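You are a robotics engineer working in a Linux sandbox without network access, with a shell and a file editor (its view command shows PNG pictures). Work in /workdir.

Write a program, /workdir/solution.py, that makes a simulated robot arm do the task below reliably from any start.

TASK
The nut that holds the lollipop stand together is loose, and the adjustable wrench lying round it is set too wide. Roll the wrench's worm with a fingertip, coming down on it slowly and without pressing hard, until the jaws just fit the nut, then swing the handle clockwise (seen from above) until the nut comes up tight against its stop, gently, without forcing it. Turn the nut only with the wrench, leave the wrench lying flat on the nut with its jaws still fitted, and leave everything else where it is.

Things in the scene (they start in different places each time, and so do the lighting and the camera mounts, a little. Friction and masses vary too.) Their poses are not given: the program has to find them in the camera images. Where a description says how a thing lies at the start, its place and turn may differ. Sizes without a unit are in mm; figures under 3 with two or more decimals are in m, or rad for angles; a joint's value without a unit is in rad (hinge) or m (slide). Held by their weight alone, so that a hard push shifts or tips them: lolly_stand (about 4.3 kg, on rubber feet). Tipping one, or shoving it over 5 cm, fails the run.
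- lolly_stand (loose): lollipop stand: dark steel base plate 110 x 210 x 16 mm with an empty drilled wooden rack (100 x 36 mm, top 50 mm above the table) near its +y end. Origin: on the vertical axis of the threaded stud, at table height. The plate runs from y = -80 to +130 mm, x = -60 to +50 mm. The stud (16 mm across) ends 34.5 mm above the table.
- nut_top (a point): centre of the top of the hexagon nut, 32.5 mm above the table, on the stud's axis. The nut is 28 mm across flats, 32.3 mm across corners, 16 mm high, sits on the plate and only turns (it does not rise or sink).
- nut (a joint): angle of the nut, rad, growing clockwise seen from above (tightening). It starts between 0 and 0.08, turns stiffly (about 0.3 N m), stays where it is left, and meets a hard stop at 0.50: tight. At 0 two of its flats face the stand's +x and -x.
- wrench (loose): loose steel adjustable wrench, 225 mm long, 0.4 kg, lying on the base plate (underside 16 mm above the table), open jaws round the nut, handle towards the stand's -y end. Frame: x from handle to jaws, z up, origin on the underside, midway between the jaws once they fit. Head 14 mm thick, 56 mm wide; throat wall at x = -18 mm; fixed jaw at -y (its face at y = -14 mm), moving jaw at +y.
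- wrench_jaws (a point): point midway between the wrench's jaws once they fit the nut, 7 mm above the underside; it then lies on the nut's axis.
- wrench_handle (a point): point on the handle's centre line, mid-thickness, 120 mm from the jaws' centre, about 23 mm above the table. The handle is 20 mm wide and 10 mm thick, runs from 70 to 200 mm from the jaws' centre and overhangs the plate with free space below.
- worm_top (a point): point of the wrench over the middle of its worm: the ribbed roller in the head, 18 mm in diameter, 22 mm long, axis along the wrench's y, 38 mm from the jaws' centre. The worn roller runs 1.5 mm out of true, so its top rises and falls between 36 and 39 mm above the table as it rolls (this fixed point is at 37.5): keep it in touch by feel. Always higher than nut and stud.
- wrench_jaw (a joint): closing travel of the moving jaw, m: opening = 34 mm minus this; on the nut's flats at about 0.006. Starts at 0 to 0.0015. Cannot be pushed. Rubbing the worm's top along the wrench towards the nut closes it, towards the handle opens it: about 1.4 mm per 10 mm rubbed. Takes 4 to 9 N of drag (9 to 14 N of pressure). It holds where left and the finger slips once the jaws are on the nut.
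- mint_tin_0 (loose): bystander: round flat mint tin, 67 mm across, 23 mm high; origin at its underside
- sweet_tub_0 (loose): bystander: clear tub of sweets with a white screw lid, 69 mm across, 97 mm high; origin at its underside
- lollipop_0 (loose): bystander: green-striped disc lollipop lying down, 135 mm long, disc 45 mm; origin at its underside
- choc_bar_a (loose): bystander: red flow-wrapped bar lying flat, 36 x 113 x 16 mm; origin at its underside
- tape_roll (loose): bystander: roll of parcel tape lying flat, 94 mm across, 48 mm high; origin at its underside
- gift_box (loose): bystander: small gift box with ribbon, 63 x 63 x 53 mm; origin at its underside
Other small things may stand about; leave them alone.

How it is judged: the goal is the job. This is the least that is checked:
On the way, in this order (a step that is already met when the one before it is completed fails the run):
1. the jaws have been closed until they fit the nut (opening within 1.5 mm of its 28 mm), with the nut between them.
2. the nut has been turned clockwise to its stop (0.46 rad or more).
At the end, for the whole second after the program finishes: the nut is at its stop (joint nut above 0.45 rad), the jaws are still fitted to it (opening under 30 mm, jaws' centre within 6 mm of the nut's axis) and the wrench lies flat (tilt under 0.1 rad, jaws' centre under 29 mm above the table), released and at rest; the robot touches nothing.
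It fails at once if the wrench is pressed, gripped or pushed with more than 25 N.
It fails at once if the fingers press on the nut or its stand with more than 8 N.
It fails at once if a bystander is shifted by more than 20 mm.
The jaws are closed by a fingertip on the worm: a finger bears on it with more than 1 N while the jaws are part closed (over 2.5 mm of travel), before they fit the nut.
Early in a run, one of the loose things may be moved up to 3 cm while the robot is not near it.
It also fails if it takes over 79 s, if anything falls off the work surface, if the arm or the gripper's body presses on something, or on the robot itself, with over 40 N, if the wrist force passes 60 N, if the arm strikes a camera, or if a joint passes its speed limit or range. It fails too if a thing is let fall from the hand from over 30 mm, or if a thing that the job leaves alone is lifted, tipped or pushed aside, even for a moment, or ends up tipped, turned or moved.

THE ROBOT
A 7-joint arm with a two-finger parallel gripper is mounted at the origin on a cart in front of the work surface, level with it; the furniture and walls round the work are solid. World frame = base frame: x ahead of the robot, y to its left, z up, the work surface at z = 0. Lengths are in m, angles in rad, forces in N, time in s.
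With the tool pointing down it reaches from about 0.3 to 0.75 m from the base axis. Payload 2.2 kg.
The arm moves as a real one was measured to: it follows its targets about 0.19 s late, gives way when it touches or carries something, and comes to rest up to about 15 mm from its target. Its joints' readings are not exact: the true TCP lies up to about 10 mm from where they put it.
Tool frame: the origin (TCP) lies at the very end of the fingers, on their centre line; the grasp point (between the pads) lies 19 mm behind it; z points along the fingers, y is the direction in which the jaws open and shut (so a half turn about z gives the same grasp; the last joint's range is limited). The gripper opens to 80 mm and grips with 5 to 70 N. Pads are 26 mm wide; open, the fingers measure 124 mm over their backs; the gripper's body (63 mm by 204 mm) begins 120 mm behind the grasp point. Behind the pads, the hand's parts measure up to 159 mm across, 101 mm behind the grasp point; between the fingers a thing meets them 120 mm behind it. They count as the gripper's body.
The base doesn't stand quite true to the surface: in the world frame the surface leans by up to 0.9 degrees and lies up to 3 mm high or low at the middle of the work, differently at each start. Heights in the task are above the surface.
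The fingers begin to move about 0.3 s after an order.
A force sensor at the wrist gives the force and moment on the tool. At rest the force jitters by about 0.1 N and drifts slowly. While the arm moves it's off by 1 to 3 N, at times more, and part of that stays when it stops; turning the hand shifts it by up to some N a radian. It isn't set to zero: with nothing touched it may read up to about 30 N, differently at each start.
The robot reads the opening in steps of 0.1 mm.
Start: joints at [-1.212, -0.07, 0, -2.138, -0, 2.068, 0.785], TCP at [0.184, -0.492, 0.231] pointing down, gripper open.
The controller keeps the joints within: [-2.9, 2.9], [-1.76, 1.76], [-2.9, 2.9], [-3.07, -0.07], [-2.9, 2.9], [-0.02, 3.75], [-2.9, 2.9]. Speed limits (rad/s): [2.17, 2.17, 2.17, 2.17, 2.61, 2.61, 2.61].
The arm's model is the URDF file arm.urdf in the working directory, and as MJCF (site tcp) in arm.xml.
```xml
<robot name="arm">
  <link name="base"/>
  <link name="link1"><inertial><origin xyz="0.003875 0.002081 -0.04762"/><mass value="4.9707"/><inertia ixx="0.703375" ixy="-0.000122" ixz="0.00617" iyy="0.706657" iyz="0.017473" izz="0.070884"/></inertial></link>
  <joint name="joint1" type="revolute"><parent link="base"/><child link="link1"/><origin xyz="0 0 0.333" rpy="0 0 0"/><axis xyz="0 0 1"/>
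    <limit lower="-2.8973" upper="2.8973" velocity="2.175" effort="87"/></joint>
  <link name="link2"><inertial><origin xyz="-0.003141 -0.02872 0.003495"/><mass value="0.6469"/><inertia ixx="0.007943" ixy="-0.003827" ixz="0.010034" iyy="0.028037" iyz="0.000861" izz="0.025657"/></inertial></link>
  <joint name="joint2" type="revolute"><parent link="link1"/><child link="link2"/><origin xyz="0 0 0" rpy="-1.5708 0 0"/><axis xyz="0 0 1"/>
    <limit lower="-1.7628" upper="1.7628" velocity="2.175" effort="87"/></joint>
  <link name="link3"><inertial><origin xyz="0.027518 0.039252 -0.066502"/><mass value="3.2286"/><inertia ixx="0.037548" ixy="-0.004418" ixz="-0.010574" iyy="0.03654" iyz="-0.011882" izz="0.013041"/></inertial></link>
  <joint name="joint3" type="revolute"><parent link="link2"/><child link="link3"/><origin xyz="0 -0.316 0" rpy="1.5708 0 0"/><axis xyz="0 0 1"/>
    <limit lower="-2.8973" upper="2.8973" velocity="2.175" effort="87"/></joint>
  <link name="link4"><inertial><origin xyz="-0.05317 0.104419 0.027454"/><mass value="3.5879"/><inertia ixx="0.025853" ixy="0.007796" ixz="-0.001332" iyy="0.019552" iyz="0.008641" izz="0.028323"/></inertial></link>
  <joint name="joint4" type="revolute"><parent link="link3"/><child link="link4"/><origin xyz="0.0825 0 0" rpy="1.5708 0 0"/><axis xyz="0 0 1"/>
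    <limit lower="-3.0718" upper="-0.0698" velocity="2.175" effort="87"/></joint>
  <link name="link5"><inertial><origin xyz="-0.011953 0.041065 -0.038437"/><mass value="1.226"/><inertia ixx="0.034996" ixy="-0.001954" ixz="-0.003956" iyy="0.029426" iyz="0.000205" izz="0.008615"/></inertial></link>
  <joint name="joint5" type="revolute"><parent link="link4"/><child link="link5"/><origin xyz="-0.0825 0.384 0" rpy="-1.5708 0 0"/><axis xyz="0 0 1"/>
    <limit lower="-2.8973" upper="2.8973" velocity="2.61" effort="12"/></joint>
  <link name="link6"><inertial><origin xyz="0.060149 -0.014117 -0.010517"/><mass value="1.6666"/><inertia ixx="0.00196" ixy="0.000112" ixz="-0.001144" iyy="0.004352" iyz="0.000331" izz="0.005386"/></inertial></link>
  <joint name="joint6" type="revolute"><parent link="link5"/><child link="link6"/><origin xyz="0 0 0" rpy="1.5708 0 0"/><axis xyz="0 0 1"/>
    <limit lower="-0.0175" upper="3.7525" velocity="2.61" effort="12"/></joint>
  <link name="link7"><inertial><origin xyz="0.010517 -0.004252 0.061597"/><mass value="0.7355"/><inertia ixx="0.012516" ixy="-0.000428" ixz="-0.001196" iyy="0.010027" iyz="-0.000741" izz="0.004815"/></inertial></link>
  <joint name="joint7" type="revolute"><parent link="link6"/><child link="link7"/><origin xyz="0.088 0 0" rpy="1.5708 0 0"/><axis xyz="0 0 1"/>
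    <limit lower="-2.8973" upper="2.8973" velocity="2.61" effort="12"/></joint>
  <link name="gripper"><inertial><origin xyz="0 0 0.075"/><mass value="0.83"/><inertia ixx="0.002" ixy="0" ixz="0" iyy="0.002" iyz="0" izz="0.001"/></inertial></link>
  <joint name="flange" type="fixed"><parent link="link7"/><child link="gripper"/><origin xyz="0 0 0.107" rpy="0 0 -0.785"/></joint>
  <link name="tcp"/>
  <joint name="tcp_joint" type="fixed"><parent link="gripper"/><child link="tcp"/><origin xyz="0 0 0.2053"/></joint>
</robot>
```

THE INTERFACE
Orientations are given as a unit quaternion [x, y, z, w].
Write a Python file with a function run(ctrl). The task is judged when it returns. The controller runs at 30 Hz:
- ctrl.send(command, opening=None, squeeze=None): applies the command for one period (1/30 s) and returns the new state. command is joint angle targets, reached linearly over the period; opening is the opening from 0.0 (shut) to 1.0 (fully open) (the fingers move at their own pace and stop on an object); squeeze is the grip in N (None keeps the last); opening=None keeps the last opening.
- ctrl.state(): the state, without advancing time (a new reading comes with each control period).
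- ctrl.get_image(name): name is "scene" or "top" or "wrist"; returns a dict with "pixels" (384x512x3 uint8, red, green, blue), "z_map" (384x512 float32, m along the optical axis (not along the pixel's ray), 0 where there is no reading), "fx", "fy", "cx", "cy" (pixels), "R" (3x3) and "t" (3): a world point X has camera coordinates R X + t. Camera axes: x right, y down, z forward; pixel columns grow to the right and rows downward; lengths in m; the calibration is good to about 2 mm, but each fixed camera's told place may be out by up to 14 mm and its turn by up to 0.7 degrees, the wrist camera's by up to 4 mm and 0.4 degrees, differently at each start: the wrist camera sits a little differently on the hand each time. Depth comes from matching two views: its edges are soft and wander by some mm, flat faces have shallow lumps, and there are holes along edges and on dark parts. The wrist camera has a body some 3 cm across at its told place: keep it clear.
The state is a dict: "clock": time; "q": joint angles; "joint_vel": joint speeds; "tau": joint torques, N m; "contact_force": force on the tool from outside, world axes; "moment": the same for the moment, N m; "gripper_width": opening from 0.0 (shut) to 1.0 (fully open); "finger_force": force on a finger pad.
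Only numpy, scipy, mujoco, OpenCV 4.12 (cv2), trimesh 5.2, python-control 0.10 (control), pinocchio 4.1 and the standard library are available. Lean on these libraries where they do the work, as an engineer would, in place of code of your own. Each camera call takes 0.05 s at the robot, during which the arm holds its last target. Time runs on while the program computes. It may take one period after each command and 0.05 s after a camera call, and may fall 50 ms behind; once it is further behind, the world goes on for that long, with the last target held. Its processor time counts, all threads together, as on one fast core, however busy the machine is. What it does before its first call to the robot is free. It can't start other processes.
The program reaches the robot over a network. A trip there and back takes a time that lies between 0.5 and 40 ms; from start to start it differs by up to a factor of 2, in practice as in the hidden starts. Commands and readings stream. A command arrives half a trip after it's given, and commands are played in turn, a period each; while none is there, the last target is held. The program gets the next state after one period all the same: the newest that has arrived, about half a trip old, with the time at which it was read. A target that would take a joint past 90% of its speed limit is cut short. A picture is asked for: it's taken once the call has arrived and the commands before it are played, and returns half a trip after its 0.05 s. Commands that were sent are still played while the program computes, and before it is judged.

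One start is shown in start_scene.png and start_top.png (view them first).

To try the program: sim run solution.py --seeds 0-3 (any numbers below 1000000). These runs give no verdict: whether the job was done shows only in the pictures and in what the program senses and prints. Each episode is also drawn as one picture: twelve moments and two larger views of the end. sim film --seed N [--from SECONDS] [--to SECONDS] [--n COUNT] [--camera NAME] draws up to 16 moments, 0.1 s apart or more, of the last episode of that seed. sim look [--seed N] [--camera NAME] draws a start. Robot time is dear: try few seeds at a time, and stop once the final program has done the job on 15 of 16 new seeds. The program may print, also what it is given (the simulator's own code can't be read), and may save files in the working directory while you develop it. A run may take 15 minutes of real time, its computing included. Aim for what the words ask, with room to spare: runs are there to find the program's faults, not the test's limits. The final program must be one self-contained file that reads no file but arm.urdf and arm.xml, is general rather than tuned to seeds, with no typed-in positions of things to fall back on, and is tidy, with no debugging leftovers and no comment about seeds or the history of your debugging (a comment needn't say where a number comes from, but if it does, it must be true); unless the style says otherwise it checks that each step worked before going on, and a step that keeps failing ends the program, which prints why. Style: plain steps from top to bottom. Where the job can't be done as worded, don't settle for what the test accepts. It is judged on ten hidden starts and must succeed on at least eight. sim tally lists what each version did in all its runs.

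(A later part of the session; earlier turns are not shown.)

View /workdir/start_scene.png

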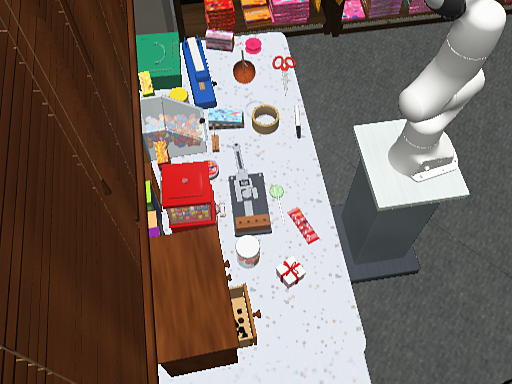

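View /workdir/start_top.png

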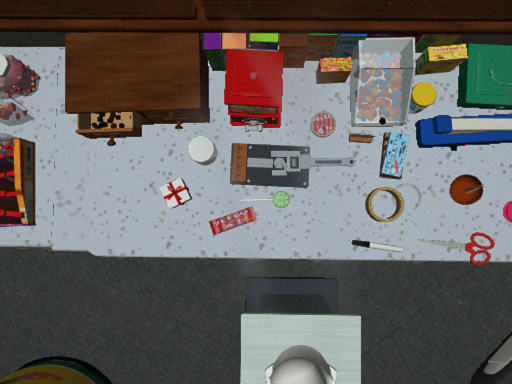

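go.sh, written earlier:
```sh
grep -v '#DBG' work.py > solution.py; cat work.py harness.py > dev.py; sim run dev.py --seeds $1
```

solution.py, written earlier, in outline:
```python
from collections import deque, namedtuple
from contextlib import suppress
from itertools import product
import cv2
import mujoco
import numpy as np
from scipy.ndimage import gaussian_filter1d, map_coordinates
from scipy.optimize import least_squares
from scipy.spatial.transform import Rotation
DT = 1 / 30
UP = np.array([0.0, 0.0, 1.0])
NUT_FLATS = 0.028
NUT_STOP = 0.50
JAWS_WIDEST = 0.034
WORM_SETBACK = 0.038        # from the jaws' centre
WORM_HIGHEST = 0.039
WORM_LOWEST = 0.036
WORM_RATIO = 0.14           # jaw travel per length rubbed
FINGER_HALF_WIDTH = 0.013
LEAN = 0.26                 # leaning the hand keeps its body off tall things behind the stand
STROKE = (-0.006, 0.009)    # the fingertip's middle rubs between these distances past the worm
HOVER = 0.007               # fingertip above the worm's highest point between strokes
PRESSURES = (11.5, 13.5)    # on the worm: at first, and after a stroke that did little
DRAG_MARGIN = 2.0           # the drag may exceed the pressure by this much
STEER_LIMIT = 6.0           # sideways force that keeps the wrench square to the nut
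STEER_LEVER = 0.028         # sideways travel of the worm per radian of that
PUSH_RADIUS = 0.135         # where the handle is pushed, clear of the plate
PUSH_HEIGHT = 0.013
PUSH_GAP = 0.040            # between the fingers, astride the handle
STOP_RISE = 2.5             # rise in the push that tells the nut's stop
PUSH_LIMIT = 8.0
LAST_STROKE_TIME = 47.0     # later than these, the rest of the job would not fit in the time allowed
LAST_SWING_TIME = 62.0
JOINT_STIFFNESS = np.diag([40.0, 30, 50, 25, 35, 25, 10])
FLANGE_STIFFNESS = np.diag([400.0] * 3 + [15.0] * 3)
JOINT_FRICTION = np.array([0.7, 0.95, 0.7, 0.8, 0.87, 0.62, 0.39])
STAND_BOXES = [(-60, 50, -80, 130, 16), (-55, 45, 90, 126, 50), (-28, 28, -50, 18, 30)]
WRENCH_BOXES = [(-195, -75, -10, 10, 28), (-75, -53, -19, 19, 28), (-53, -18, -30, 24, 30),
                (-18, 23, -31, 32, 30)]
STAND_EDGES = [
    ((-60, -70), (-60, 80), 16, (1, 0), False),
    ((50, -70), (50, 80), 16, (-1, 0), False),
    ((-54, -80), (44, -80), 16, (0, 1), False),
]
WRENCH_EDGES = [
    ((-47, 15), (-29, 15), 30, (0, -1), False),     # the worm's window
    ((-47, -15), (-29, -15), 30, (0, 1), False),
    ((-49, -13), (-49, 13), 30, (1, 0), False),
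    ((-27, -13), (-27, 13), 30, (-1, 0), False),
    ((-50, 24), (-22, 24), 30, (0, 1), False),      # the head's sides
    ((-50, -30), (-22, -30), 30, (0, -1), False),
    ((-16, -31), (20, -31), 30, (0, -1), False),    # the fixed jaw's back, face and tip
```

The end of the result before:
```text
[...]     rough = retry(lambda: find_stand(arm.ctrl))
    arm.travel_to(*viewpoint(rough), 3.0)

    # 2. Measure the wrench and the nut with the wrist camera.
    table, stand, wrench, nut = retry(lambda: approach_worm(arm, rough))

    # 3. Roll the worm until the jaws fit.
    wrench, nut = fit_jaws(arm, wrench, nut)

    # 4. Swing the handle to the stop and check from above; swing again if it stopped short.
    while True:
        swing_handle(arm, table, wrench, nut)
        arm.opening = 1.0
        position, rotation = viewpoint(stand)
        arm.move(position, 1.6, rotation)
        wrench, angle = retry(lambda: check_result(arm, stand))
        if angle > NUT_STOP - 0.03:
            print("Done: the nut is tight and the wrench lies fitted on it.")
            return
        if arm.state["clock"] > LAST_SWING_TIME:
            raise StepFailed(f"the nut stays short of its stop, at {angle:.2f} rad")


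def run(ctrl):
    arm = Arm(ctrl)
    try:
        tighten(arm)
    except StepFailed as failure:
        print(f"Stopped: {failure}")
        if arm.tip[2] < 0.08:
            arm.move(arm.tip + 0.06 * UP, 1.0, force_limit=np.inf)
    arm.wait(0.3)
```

```bash
cd /workdir; rm d/r*.pkl; sim run solution.py --seeds 100-105
```

```text
seed 100: ran (52.68 s, 0.36 s of it while the program computed)
  peaks (forces smoothed over 0.04 s; joint_speed as a share of its limit): {'wrist_N': 17.02, 'joint_speed': 0.33}
  printed:
    14.0 s: the fingertip moved 13 mm along the worm
    15.9 s: the jaws are 32.3 mm apart
    22.8 s: the fingertip moved 11 mm along the worm
    24.5 s: the jaws are 30.2 mm apart
    31.3 s: the fingertip moved 11 mm along the worm
    33.0 s: the jaws are 28.4 mm apart
    45.8 s: the push on the handle ended at 5.1 N
    50.8 s: nut at 0.501 rad, jaws 28.4 mm apart and 0.9 mm off its axis, wrench tilted 0.01 rad
    Done: the nut is tight and the wrench lies fitted on it.
seed 101: ran (61.18 s, 0.41 s of it while the program computed)
  peaks (forces smoothed over 0.04 s; joint_speed as a share of its limit): {'wrist_N': 19.85, 'joint_speed': 0.29}
  printed:
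    13.9 s: the fingertip moved 12 mm along the worm
    15.6 s: the jaws are 33.2 mm apart
    22.5 s: the fingertip moved 11 mm along the worm
    24.2 s: the jaws are 30.8 mm apart
    31.1 s: the fingertip moved 11 mm along the worm
    32.8 s: the jaws are 28.7 mm apart
    39.2 s: the fingertip moved 3 mm along the worm
    40.9 s: the jaws are 28.6 mm apart
    54.4 s: the push on the handle ended at 4.4 N
    59.3 s: nut at 0.512 rad, jaws 28.6 mm apart and 1.4 mm off its axis, wrench tilted 0.00 rad
    Done: the nut is tight and the wrench lies fitted on it.
seed 102: ran (57.92 s, 0.36 s of it while the program computed)
  peaks (forces smoothed over 0.04 s; joint_speed as a share of its limit): {'wrist_N': 19.37, 'joint_speed': 0.3}
  printed:
    13.4 s: the fingertip moved 12 mm along the worm
    15.1 s: the jaws are 32.5 mm apart
    21.6 s: the fingertip moved 11 mm along the worm
    23.3 s: the jaws are 30.4 mm apart
    29.6 s: the fingertip moved 11 mm along the worm
    31.3 s: the jaws are 28.6 mm apart
    37.2 s: the fingertip moved 10 mm along the worm
    38.9 s: the jaws are 28.3 mm apart
    51.1 s: the push on the handle ended at 4.7 N
    56.1 s: nut at 0.514 rad, jaws 28.2 mm apart and 0.8 mm off its axis, wrench tilted 0.00 rad
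    Done: the nut is tight and the wrench lies fitted on it.
seed 103: ran (53.34 s, 0.38 s of it while the program computed)
  peaks (forces smoothed over 0.04 s; joint_speed as a share of its limit): {'wrist_N': 19.87, 'joint_speed': 0.31}
  printed:
    14.0 s: the fingertip moved 11 mm along the worm
    15.7 s: the jaws are 31.3 mm apart
    23.4 s: the fingertip moved 11 mm along the worm
    25.1 s: the jaws are 29.1 mm apart
    31.6 s: the fingertip moved 12 mm along the worm
    33.3 s: the jaws are 28.3 mm apart
    46.8 s: the push on the handle ended at 4.7 N
    51.5 s: nut at 0.488 rad, jaws 28.4 mm apart and 1.1 mm off its axis, wrench tilted 0.00 rad
    Done: the nut is tight and the wrench lies fitted on it.
seed 104: ran (53.83 s, 0.33 s of it while the program computed)
  peaks (forces smoothed over 0.04 s; joint_speed as a share of its limit): {'wrist_N': 18.14, 'joint_speed': 0.3}
  printed:
    14.3 s: the fingertip moved 12 mm along the worm
    16.2 s: the jaws are 31.5 mm apart
    23.3 s: the fingertip moved 11 mm along the worm
    25.0 s: the jaws are 29.5 mm apart
    32.0 s: the fingertip moved 11 mm along the worm
    33.7 s: the jaws are 28.1 mm apart
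    47.0 s: the push on the handle ended at 4.9 N
    52.0 s: nut at 0.510 rad, jaws 28.0 mm apart and 0.7 mm off its axis, wrench tilted 0.00 rad
    Done: the nut is tight and the wrench lies fitted on it.
seed 105: ran (60.18 s, 0.41 s of it while the program computed)
  peaks (forces smoothed over 0.04 s; joint_speed as a share of its limit): {'wrist_N': 18.43, 'joint_speed': 0.36}
  printed:
    14.8 s: the fingertip moved 13 mm along the worm
    16.7 s: the jaws are 32.3 mm apart
    23.5 s: the fingertip moved 11 mm along the worm
    25.2 s: the jaws are 30.3 mm apart
    31.8 s: the fingertip moved 11 mm along the worm
    33.5 s: the jaws are 28.6 mm apart
    40.1 s: the fingertip moved 5 mm along the worm
    41.8 s: the jaws are 28.4 mm apart
    54.5 s: the push on the handle ended at 4.1 N
    58.3 s: nut at 0.516 rad, jaws 28.5 mm apart and 1.3 mm off its axis, wrench tilted 0.01 rad
    Done: the nut is tight and the wrench lies fitted on it.
seed 100 drawn, picture: /workdir/pics/film_20_100.png
seed 101 drawn, picture: /workdir/pics/film_20_101.png
seed 102 drawn, picture: /workdir/pics/film_20_102.png
seed 103 drawn, picture: /workdir/pics/film_20_103.png
seed 104 drawn, picture: /workdir/pics/film_20_104.png
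seed 105 drawn, picture: /workdir/pics/film_20_105.png
6 run
```

```bash
cd /workdir; sim run solution.py --seeds 106-110 | grep -v drawn; sim run solution.py --seeds 111-115 | grep -v drawn
```

```text
seed 106: ran (60.65 s, 0.39 s of it while the program computed)
  peaks (forces smoothed over 0.04 s; joint_speed as a share of its limit): {'wrist_N': 18.84, 'joint_speed': 0.3}
  printed:
    14.1 s: the fingertip moved 13 mm along the worm
    15.8 s: the jaws are 32.9 mm apart
    22.7 s: the fingertip moved 11 mm along the worm
    24.4 s: the jaws are 30.6 mm apart
    31.1 s: the fingertip moved 11 mm along the worm
    32.8 s: the jaws are 29.1 mm apart
    39.7 s: the fingertip moved 3 mm along the worm
    41.4 s: the jaws are 28.8 mm apart
    53.9 s: the push on the handle ended at 4.5 N
    58.8 s: nut at 0.528 rad, jaws 28.2 mm apart and 1.2 mm off its axis, wrench tilted 0.00 rad
    Done: the nut is tight and the wrench lies fitted on it.
seed 107: ran (59.73 s, 0.4 s of it while the program computed)
  peaks (forces smoothed over 0.04 s; joint_speed as a share of its limit): {'wrist_N': 19.63, 'joint_speed': 0.3}
  printed:
    13.8 s: the fingertip moved 12 mm along the worm
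    15.5 s: the jaws are 32.6 mm apart
    21.9 s: the fingertip moved 11 mm along the worm
    23.6 s: the jaws are 30.6 mm apart
    29.9 s: the fingertip moved 10 mm along the worm
    31.6 s: the jaws are 28.8 mm apart
    38.2 s: the fingertip moved 11 mm along the worm
    39.9 s: the jaws are 28.5 mm apart
    52.9 s: the push on the handle ended at 4.5 N
    57.9 s: nut at 0.519 rad, jaws 28.6 mm apart and 1.0 mm off its axis, wrench tilted 0.01 rad
    Done: the nut is tight and the wrench lies fitted on it.
seed 108: ran (60.68 s, 0.37 s of it while the program computed)
  peaks (forces smoothed over 0.04 s; joint_speed as a share of its limit): {'wrist_N': 19.37, 'joint_speed': 0.3}
  printed:
    14.8 s: the fingertip moved 12 mm along the worm
    16.5 s: the jaws are 32.3 mm apart
    23.3 s: the fingertip moved 10 mm along the worm
    25.0 s: the jaws are 30.2 mm apart
    31.0 s: the fingertip moved 10 mm along the worm
    32.7 s: the jaws are 28.8 mm apart
    39.1 s: the fingertip moved 10 mm along the worm
    40.8 s: the jaws are 28.3 mm apart
    54.0 s: the push on the handle ended at 4.1 N
    58.9 s: nut at 0.505 rad, jaws 28.1 mm apart and 0.9 mm off its axis, wrench tilted 0.01 rad
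    Done: the nut is tight and the wrench lies fitted on it.
seed 109: ran (51.47 s, 0.48 s of it while the program computed)
  peaks (forces smoothed over 0.04 s; joint_speed as a share of its limit): {'wrist_N': 18.59, 'joint_speed': 0.29}
  printed:
    14.5 s: the fingertip moved 11 mm along the worm
    16.2 s: the jaws are 31.8 mm apart
    23.2 s: the fingertip moved 11 mm along the worm
    24.9 s: the jaws are 29.8 mm apart
    31.9 s: the fingertip moved 11 mm along the worm
    33.6 s: the jaws are 28.3 mm apart
    45.8 s: the push on the handle ended at 5.0 N
    49.6 s: nut at 0.515 rad, jaws 28.4 mm apart and 1.6 mm off its axis, wrench tilted 0.01 rad
    Done: the nut is tight and the wrench lies fitted on it.
seed 110: ran (64.33 s, 0.37 s of it while the program computed)
  peaks (forces smoothed over 0.04 s; joint_speed as a share of its limit): {'wrist_N': 18.86, 'joint_speed': 0.3}
  printed:
    15.7 s: the fingertip moved 11 mm along the worm
    17.4 s: the jaws are 32.2 mm apart
    24.4 s: the fingertip moved 11 mm along the worm
    26.4 s: the jaws are 30.0 mm apart
    33.8 s: the fingertip moved 13 mm along the worm
    35.5 s: the jaws are 28.5 mm apart
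    42.2 s: the fingertip moved 5 mm along the worm
    44.0 s: the jaws are 28.3 mm apart
    57.6 s: the push on the handle ended at 5.0 N
    62.5 s: nut at 0.511 rad, jaws 28.2 mm apart and 0.8 mm off its axis, wrench tilted 0.00 rad
    Done: the nut is tight and the wrench lies fitted on it.
5 run
seed 111: ran (61.86 s, 0.33 s of it while the program computed)
  peaks (forces smoothed over 0.04 s; joint_speed as a share of its limit): {'wrist_N': 19.18, 'joint_speed': 0.33}
  printed:
    14.2 s: the fingertip moved 11 mm along the worm
    15.9 s: the jaws are 32.9 mm apart
    23.1 s: the fingertip moved 10 mm along the worm
    24.8 s: the jaws are 30.5 mm apart
    31.2 s: the fingertip moved 11 mm along the worm
    32.9 s: the jaws are 28.6 mm apart
    39.9 s: the fingertip moved 12 mm along the worm
    41.6 s: the jaws are 28.6 mm apart
    55.4 s: the push on the handle ended at 4.3 N
    60.0 s: nut at 0.504 rad, jaws 28.0 mm apart and 1.0 mm off its axis, wrench tilted 0.01 rad
    Done: the nut is tight and the wrench lies fitted on it.
seed 112: ran (60.46 s, 0.33 s of it while the program computed)
  peaks (forces smoothed over 0.04 s; joint_speed as a share of its limit): {'wrist_N': 18.65, 'joint_speed': 0.31}
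  printed:
    13.5 s: the fingertip moved 13 mm along the worm
    15.2 s: the jaws are 33.0 mm apart
    22.1 s: the fingertip moved 11 mm along the worm
    23.9 s: the jaws are 30.8 mm apart
    30.7 s: the fingertip moved 11 mm along the worm
    32.4 s: the jaws are 29.0 mm apart
    39.0 s: the fingertip moved 3 mm along the worm
    40.7 s: the jaws are 28.7 mm apart
    53.6 s: the push on the handle ended at 4.7 N
    58.6 s: nut at 0.517 rad, jaws 28.6 mm apart and 1.2 mm off its axis, wrench tilted 0.00 rad
    Done: the nut is tight and the wrench lies fitted on it.
seed 113: ran (61.34 s, 0.37 s of it while the program computed)
  peaks (forces smoothed over 0.04 s; joint_speed as a share of its limit): {'wrist_N': 19.25, 'joint_speed': 0.31}
  printed:
    13.9 s: the fingertip moved 11 mm along the worm
    15.6 s: the jaws are 31.7 mm apart
    22.6 s: the fingertip moved 11 mm along the worm
    24.3 s: the jaws are 29.8 mm apart
    31.5 s: the fingertip moved 13 mm along the worm
    33.2 s: the jaws are 28.4 mm apart
    39.2 s: the fingertip moved 0 mm along the worm
    40.9 s: the jaws are 28.4 mm apart
    54.6 s: the push on the handle ended at 4.3 N
    59.5 s: nut at 0.505 rad, jaws 28.5 mm apart and 0.8 mm off its axis, wrench tilted 0.00 rad
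    Done: the nut is tight and the wrench lies fitted on it.
seed 114: ran (59.76 s, 0.31 s of it while the program computed)
  peaks (forces smoothed over 0.04 s; joint_speed as a share of its limit): {'wrist_N': 20.39, 'joint_speed': 0.29}
  printed:
    13.9 s: the fingertip moved 11 mm along the worm
    15.7 s: the jaws are 32.2 mm apart
    21.7 s: the fingertip moved 10 mm along the worm
    23.4 s: the jaws are 31.3 mm apart
    30.2 s: the fingertip moved 10 mm along the worm
    31.9 s: the jaws are 29.4 mm apart
    38.5 s: the fingertip moved 10 mm along the worm
    40.2 s: the jaws are 28.3 mm apart
    53.0 s: the push on the handle ended at 5.1 N
    58.0 s: nut at 0.501 rad, jaws 28.4 mm apart and 1.1 mm off its axis, wrench tilted 0.01 rad
    Done: the nut is tight and the wrench lies fitted on it.
seed 115: ran (58.33 s, 0.38 s of it while the program computed)
  peaks (forces smoothed over 0.04 s; joint_speed as a share of its limit): {'wrist_N': 19.17, 'joint_speed': 0.32}
  printed:
    13.2 s: the fingertip moved 12 mm along the worm
    14.9 s: the jaws are 32.3 mm apart
    21.9 s: the fingertip moved 11 mm along the worm
    23.6 s: the jaws are 30.4 mm apart
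    29.5 s: the fingertip moved 9 mm along the worm
    31.2 s: the jaws are 28.7 mm apart
    36.8 s: the fingertip moved 8 mm along the worm
    38.5 s: the jaws are 28.3 mm apart
    51.7 s: the push on the handle ended at 4.5 N
    56.5 s: nut at 0.497 rad, jaws 28.4 mm apart and 0.7 mm off its axis, wrench tilted 0.01 rad
    Done: the nut is tight and the wrench lies fitted on it.
5 run
```

```bash
cd /workdir; python3 - <<'E'
import cv2,glob,numpy as np
W=[];D=[]
for s in range(100,116):
    im=cv2.imread(sorted(glob.glob(f'pics/film_*_{s}.png'))[-1])
    W.append(cv2.resize(im[675:1125,60:540],(384,360)))
    a=im[10:190,60:220];b=im[460:640,960:1120]
    D.append(cv2.resize(np.hstack([a,cv2.convertScaleAbs(cv2.absdiff(a,b),alpha=3)]),None,fx=1.4,fy=1.4))
g=lambda c:np.vstack([np.hstack(c[i:i+4]) for i in range(0,16,4)])
cv2.imwrite('m.png',g(W));cv2.imwrite('n.png',g(D))
E
sim tally
```

View /workdir/m.png

View /workdir/n.png

```text
version 1, e0.py: 1 runs, on seeds 1; peak wrist force 0 N, highest fall 0 mm, largest shift of a thing to be left alone 0 mm
version 2, e1.py: 1 runs, on seeds 1; peak wrist force 1 N, highest fall 0 mm, largest shift of a thing to be left alone 0 mm
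version 3, dev.py: 1 runs, on seeds 1; peak wrist force 22 N, highest fall 0 mm, largest shift of a thing to be left alone 0 mm
version 4, dev.py: 1 runs, on seeds 1; peak wrist force 18 N, highest fall 0 mm, largest shift of a thing to be left alone 0 mm
version 5, dev.py: 1 runs, on seeds 1; peak wrist force 19 N, highest fall 0 mm, largest shift of a thing to be left alone 0 mm
version 6, dev.py: 1 runs, on seeds 1; peak wrist force 17 N, highest fall 0 mm, largest shift of a thing to be left alone 0 mm
version 7, dev.py: 2 runs, on seeds 1-2; peak wrist force 19 N, highest fall 0 mm, largest shift of a thing to be left alone 0 mm
version 8, dev.py: 6 runs, on seeds 3-8; peak wrist force 19 N, highest fall 0 mm, largest shift of a thing to be left alone 0 mm
version 9, solution.py as it stands: 16 runs, on seeds 100-115; peak wrist force 20 N, highest fall 0 mm, largest shift of a thing to be left alone 0 mm
```

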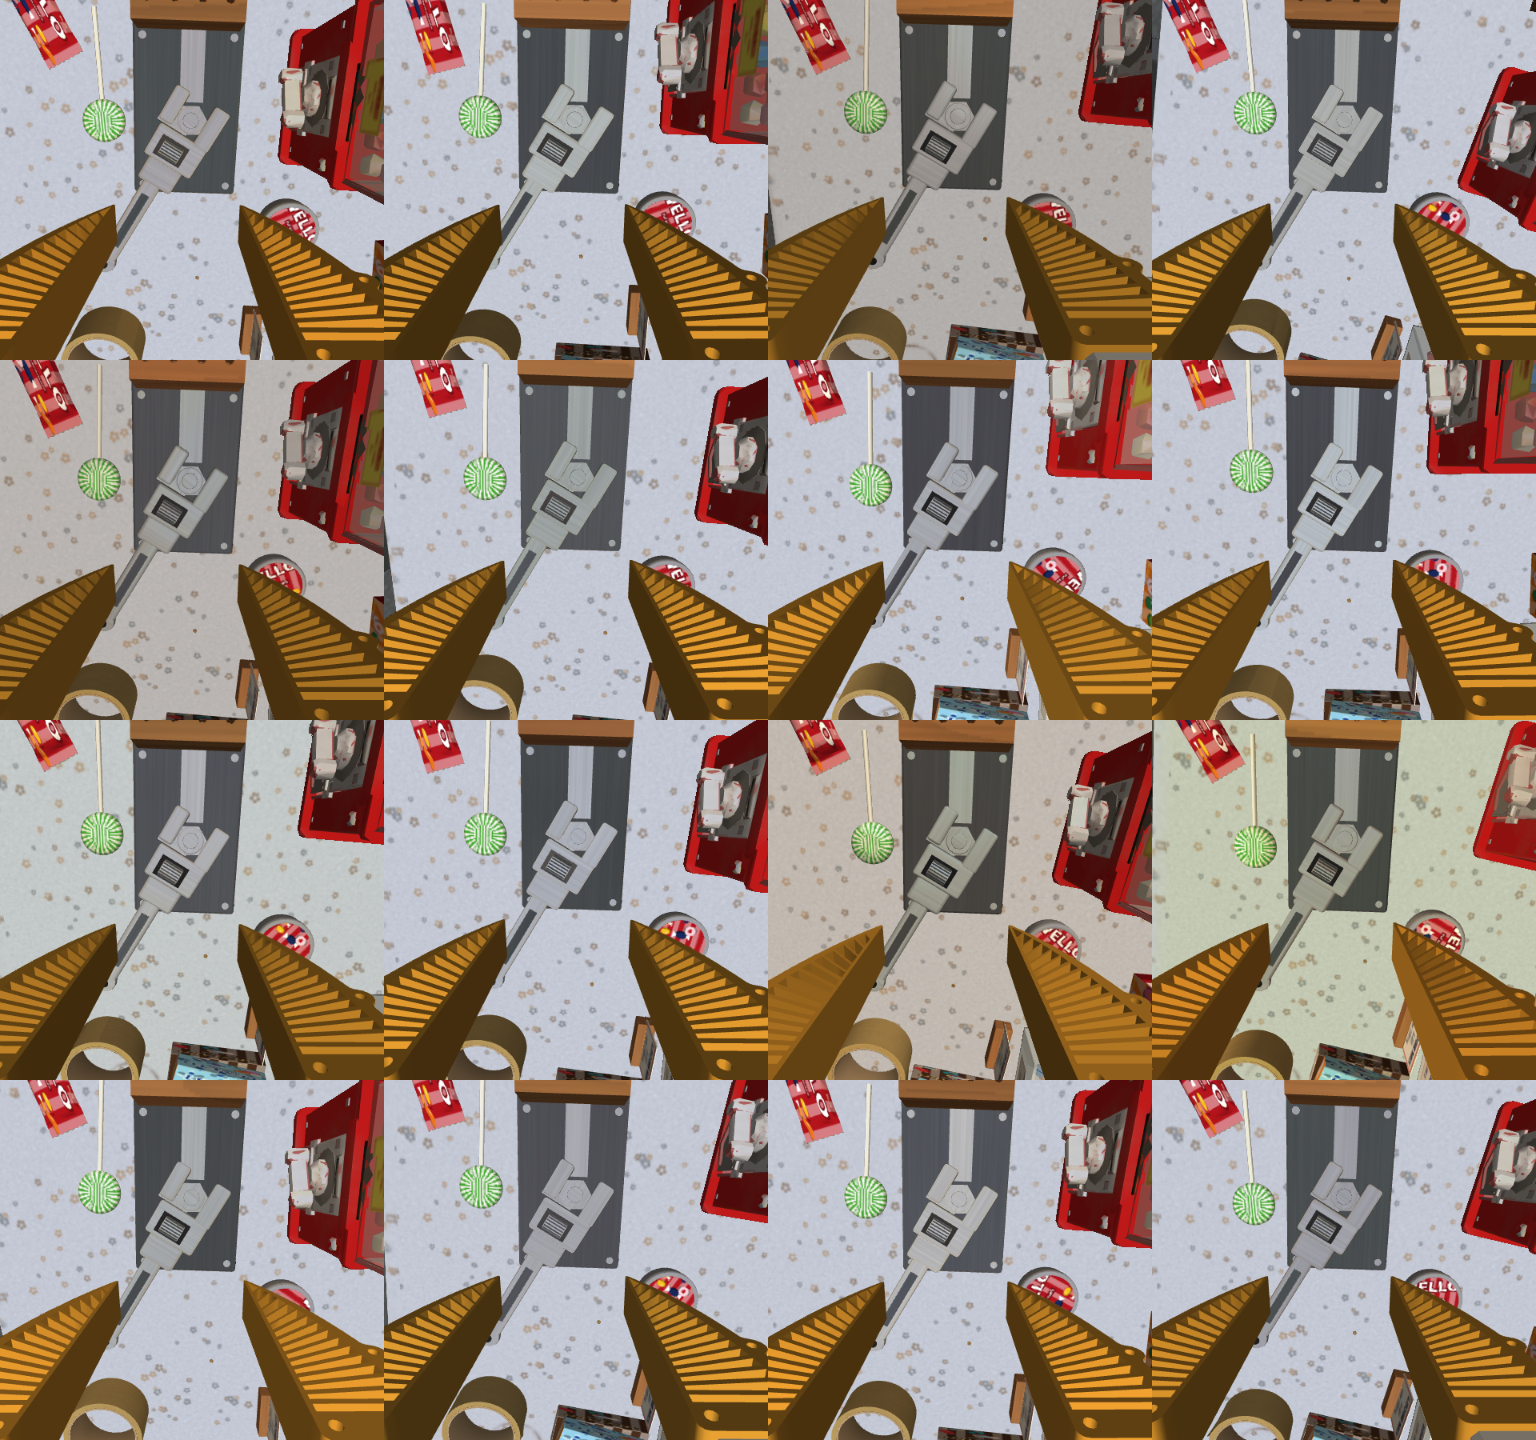

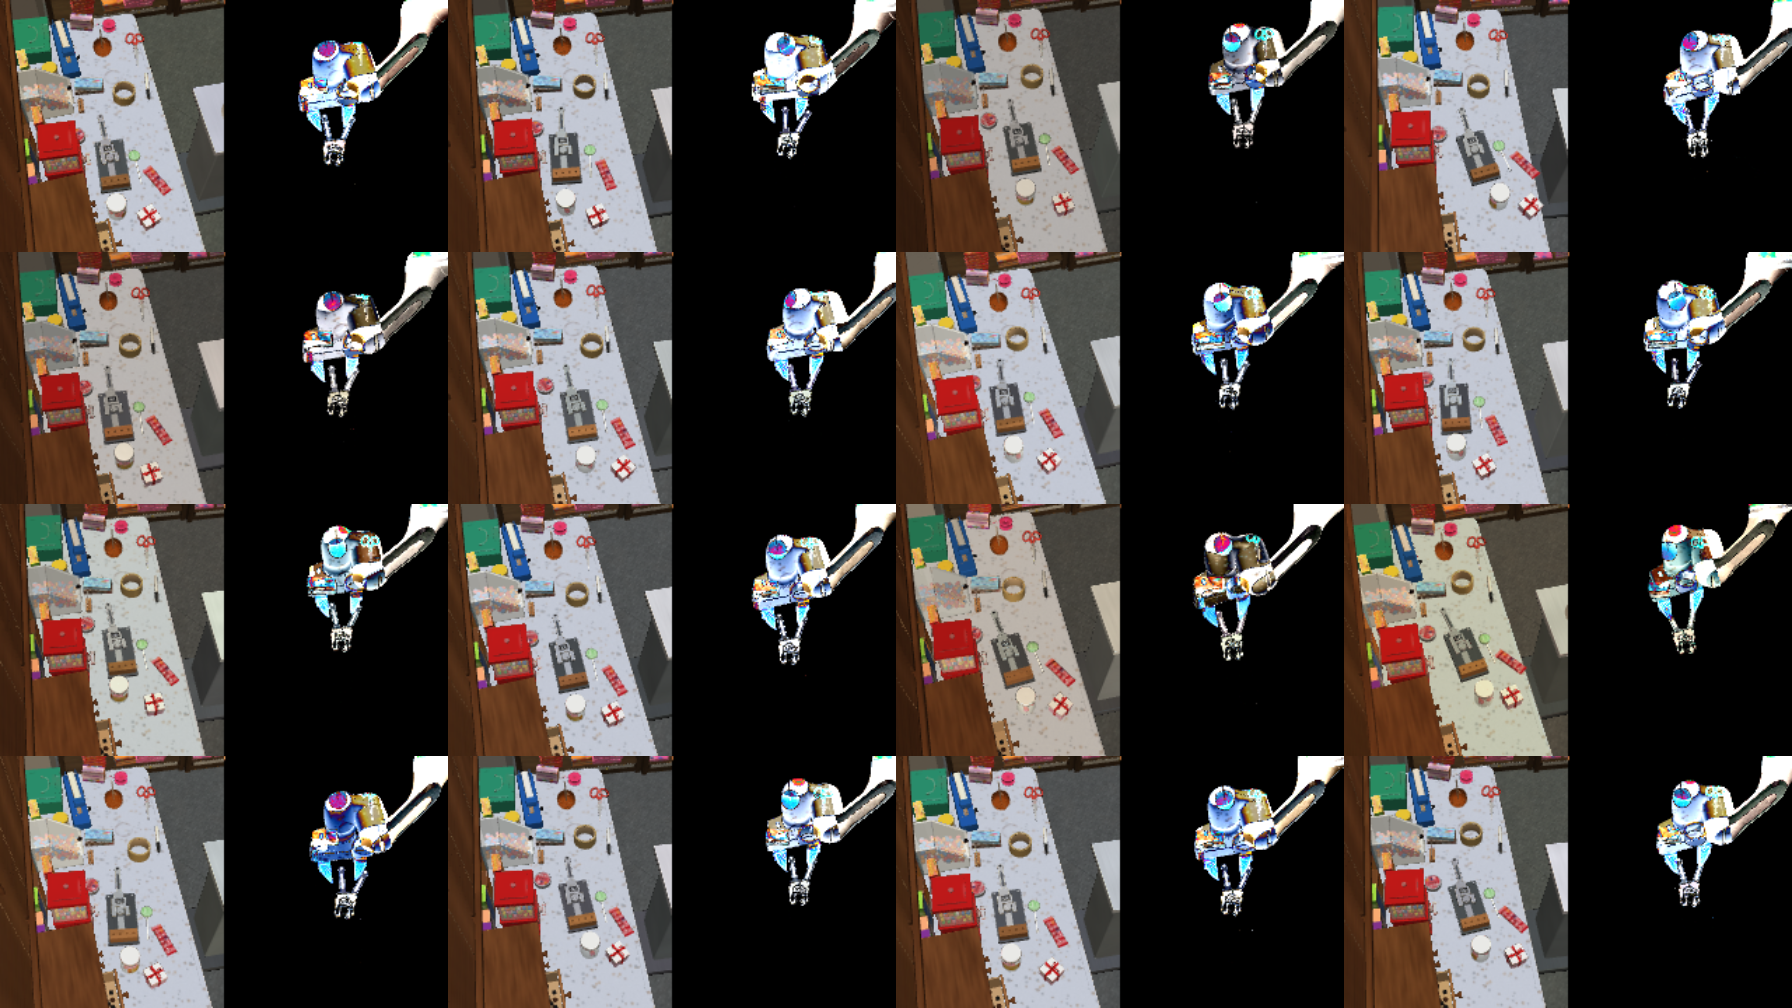

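```bash
cd /workdir; python3 - <<'E'
from solution import *
import pickle
log,ims=pickle.load(open('d/e1.pkl','rb'))
for k in('A2','B'):
    o=[]
    for a in np.arange(8)*np.pi/4:
        t,s,w=survey(ims[k]['wrist'],Pose(np.array([.548,.107,0])+.06*heading(a),-.06+.15*np.cos(3*a)),.0333);o.append(np.r_[w.origin[:2]*1e3,w.yaw])
    print(k,np.ptp(o,axis=0).round(3))
E
mkdir -p dev && mv a?.py t?.py e?.py v.py lib.py ls.py pl.py ed.py dev.py work.py harness.py go.sh o.txt m.png n.png d dev/; ls; sim tally | tail -1
```

```text
A2 [0.002 0.001 0.   ]
B [0.003 0.004 0.   ]
arm.urdf
arm.xml
dev
pics
solution.py
start_scene.png
start_top.png
version 9, solution.py as it stands: 16 runs, on seeds 100-115; peak wrist force 20 N, highest fall 0 mm, largest shift of a thing to be left alone 0 mm
mv: cannot stat 'ed.py': No such file or directory
```

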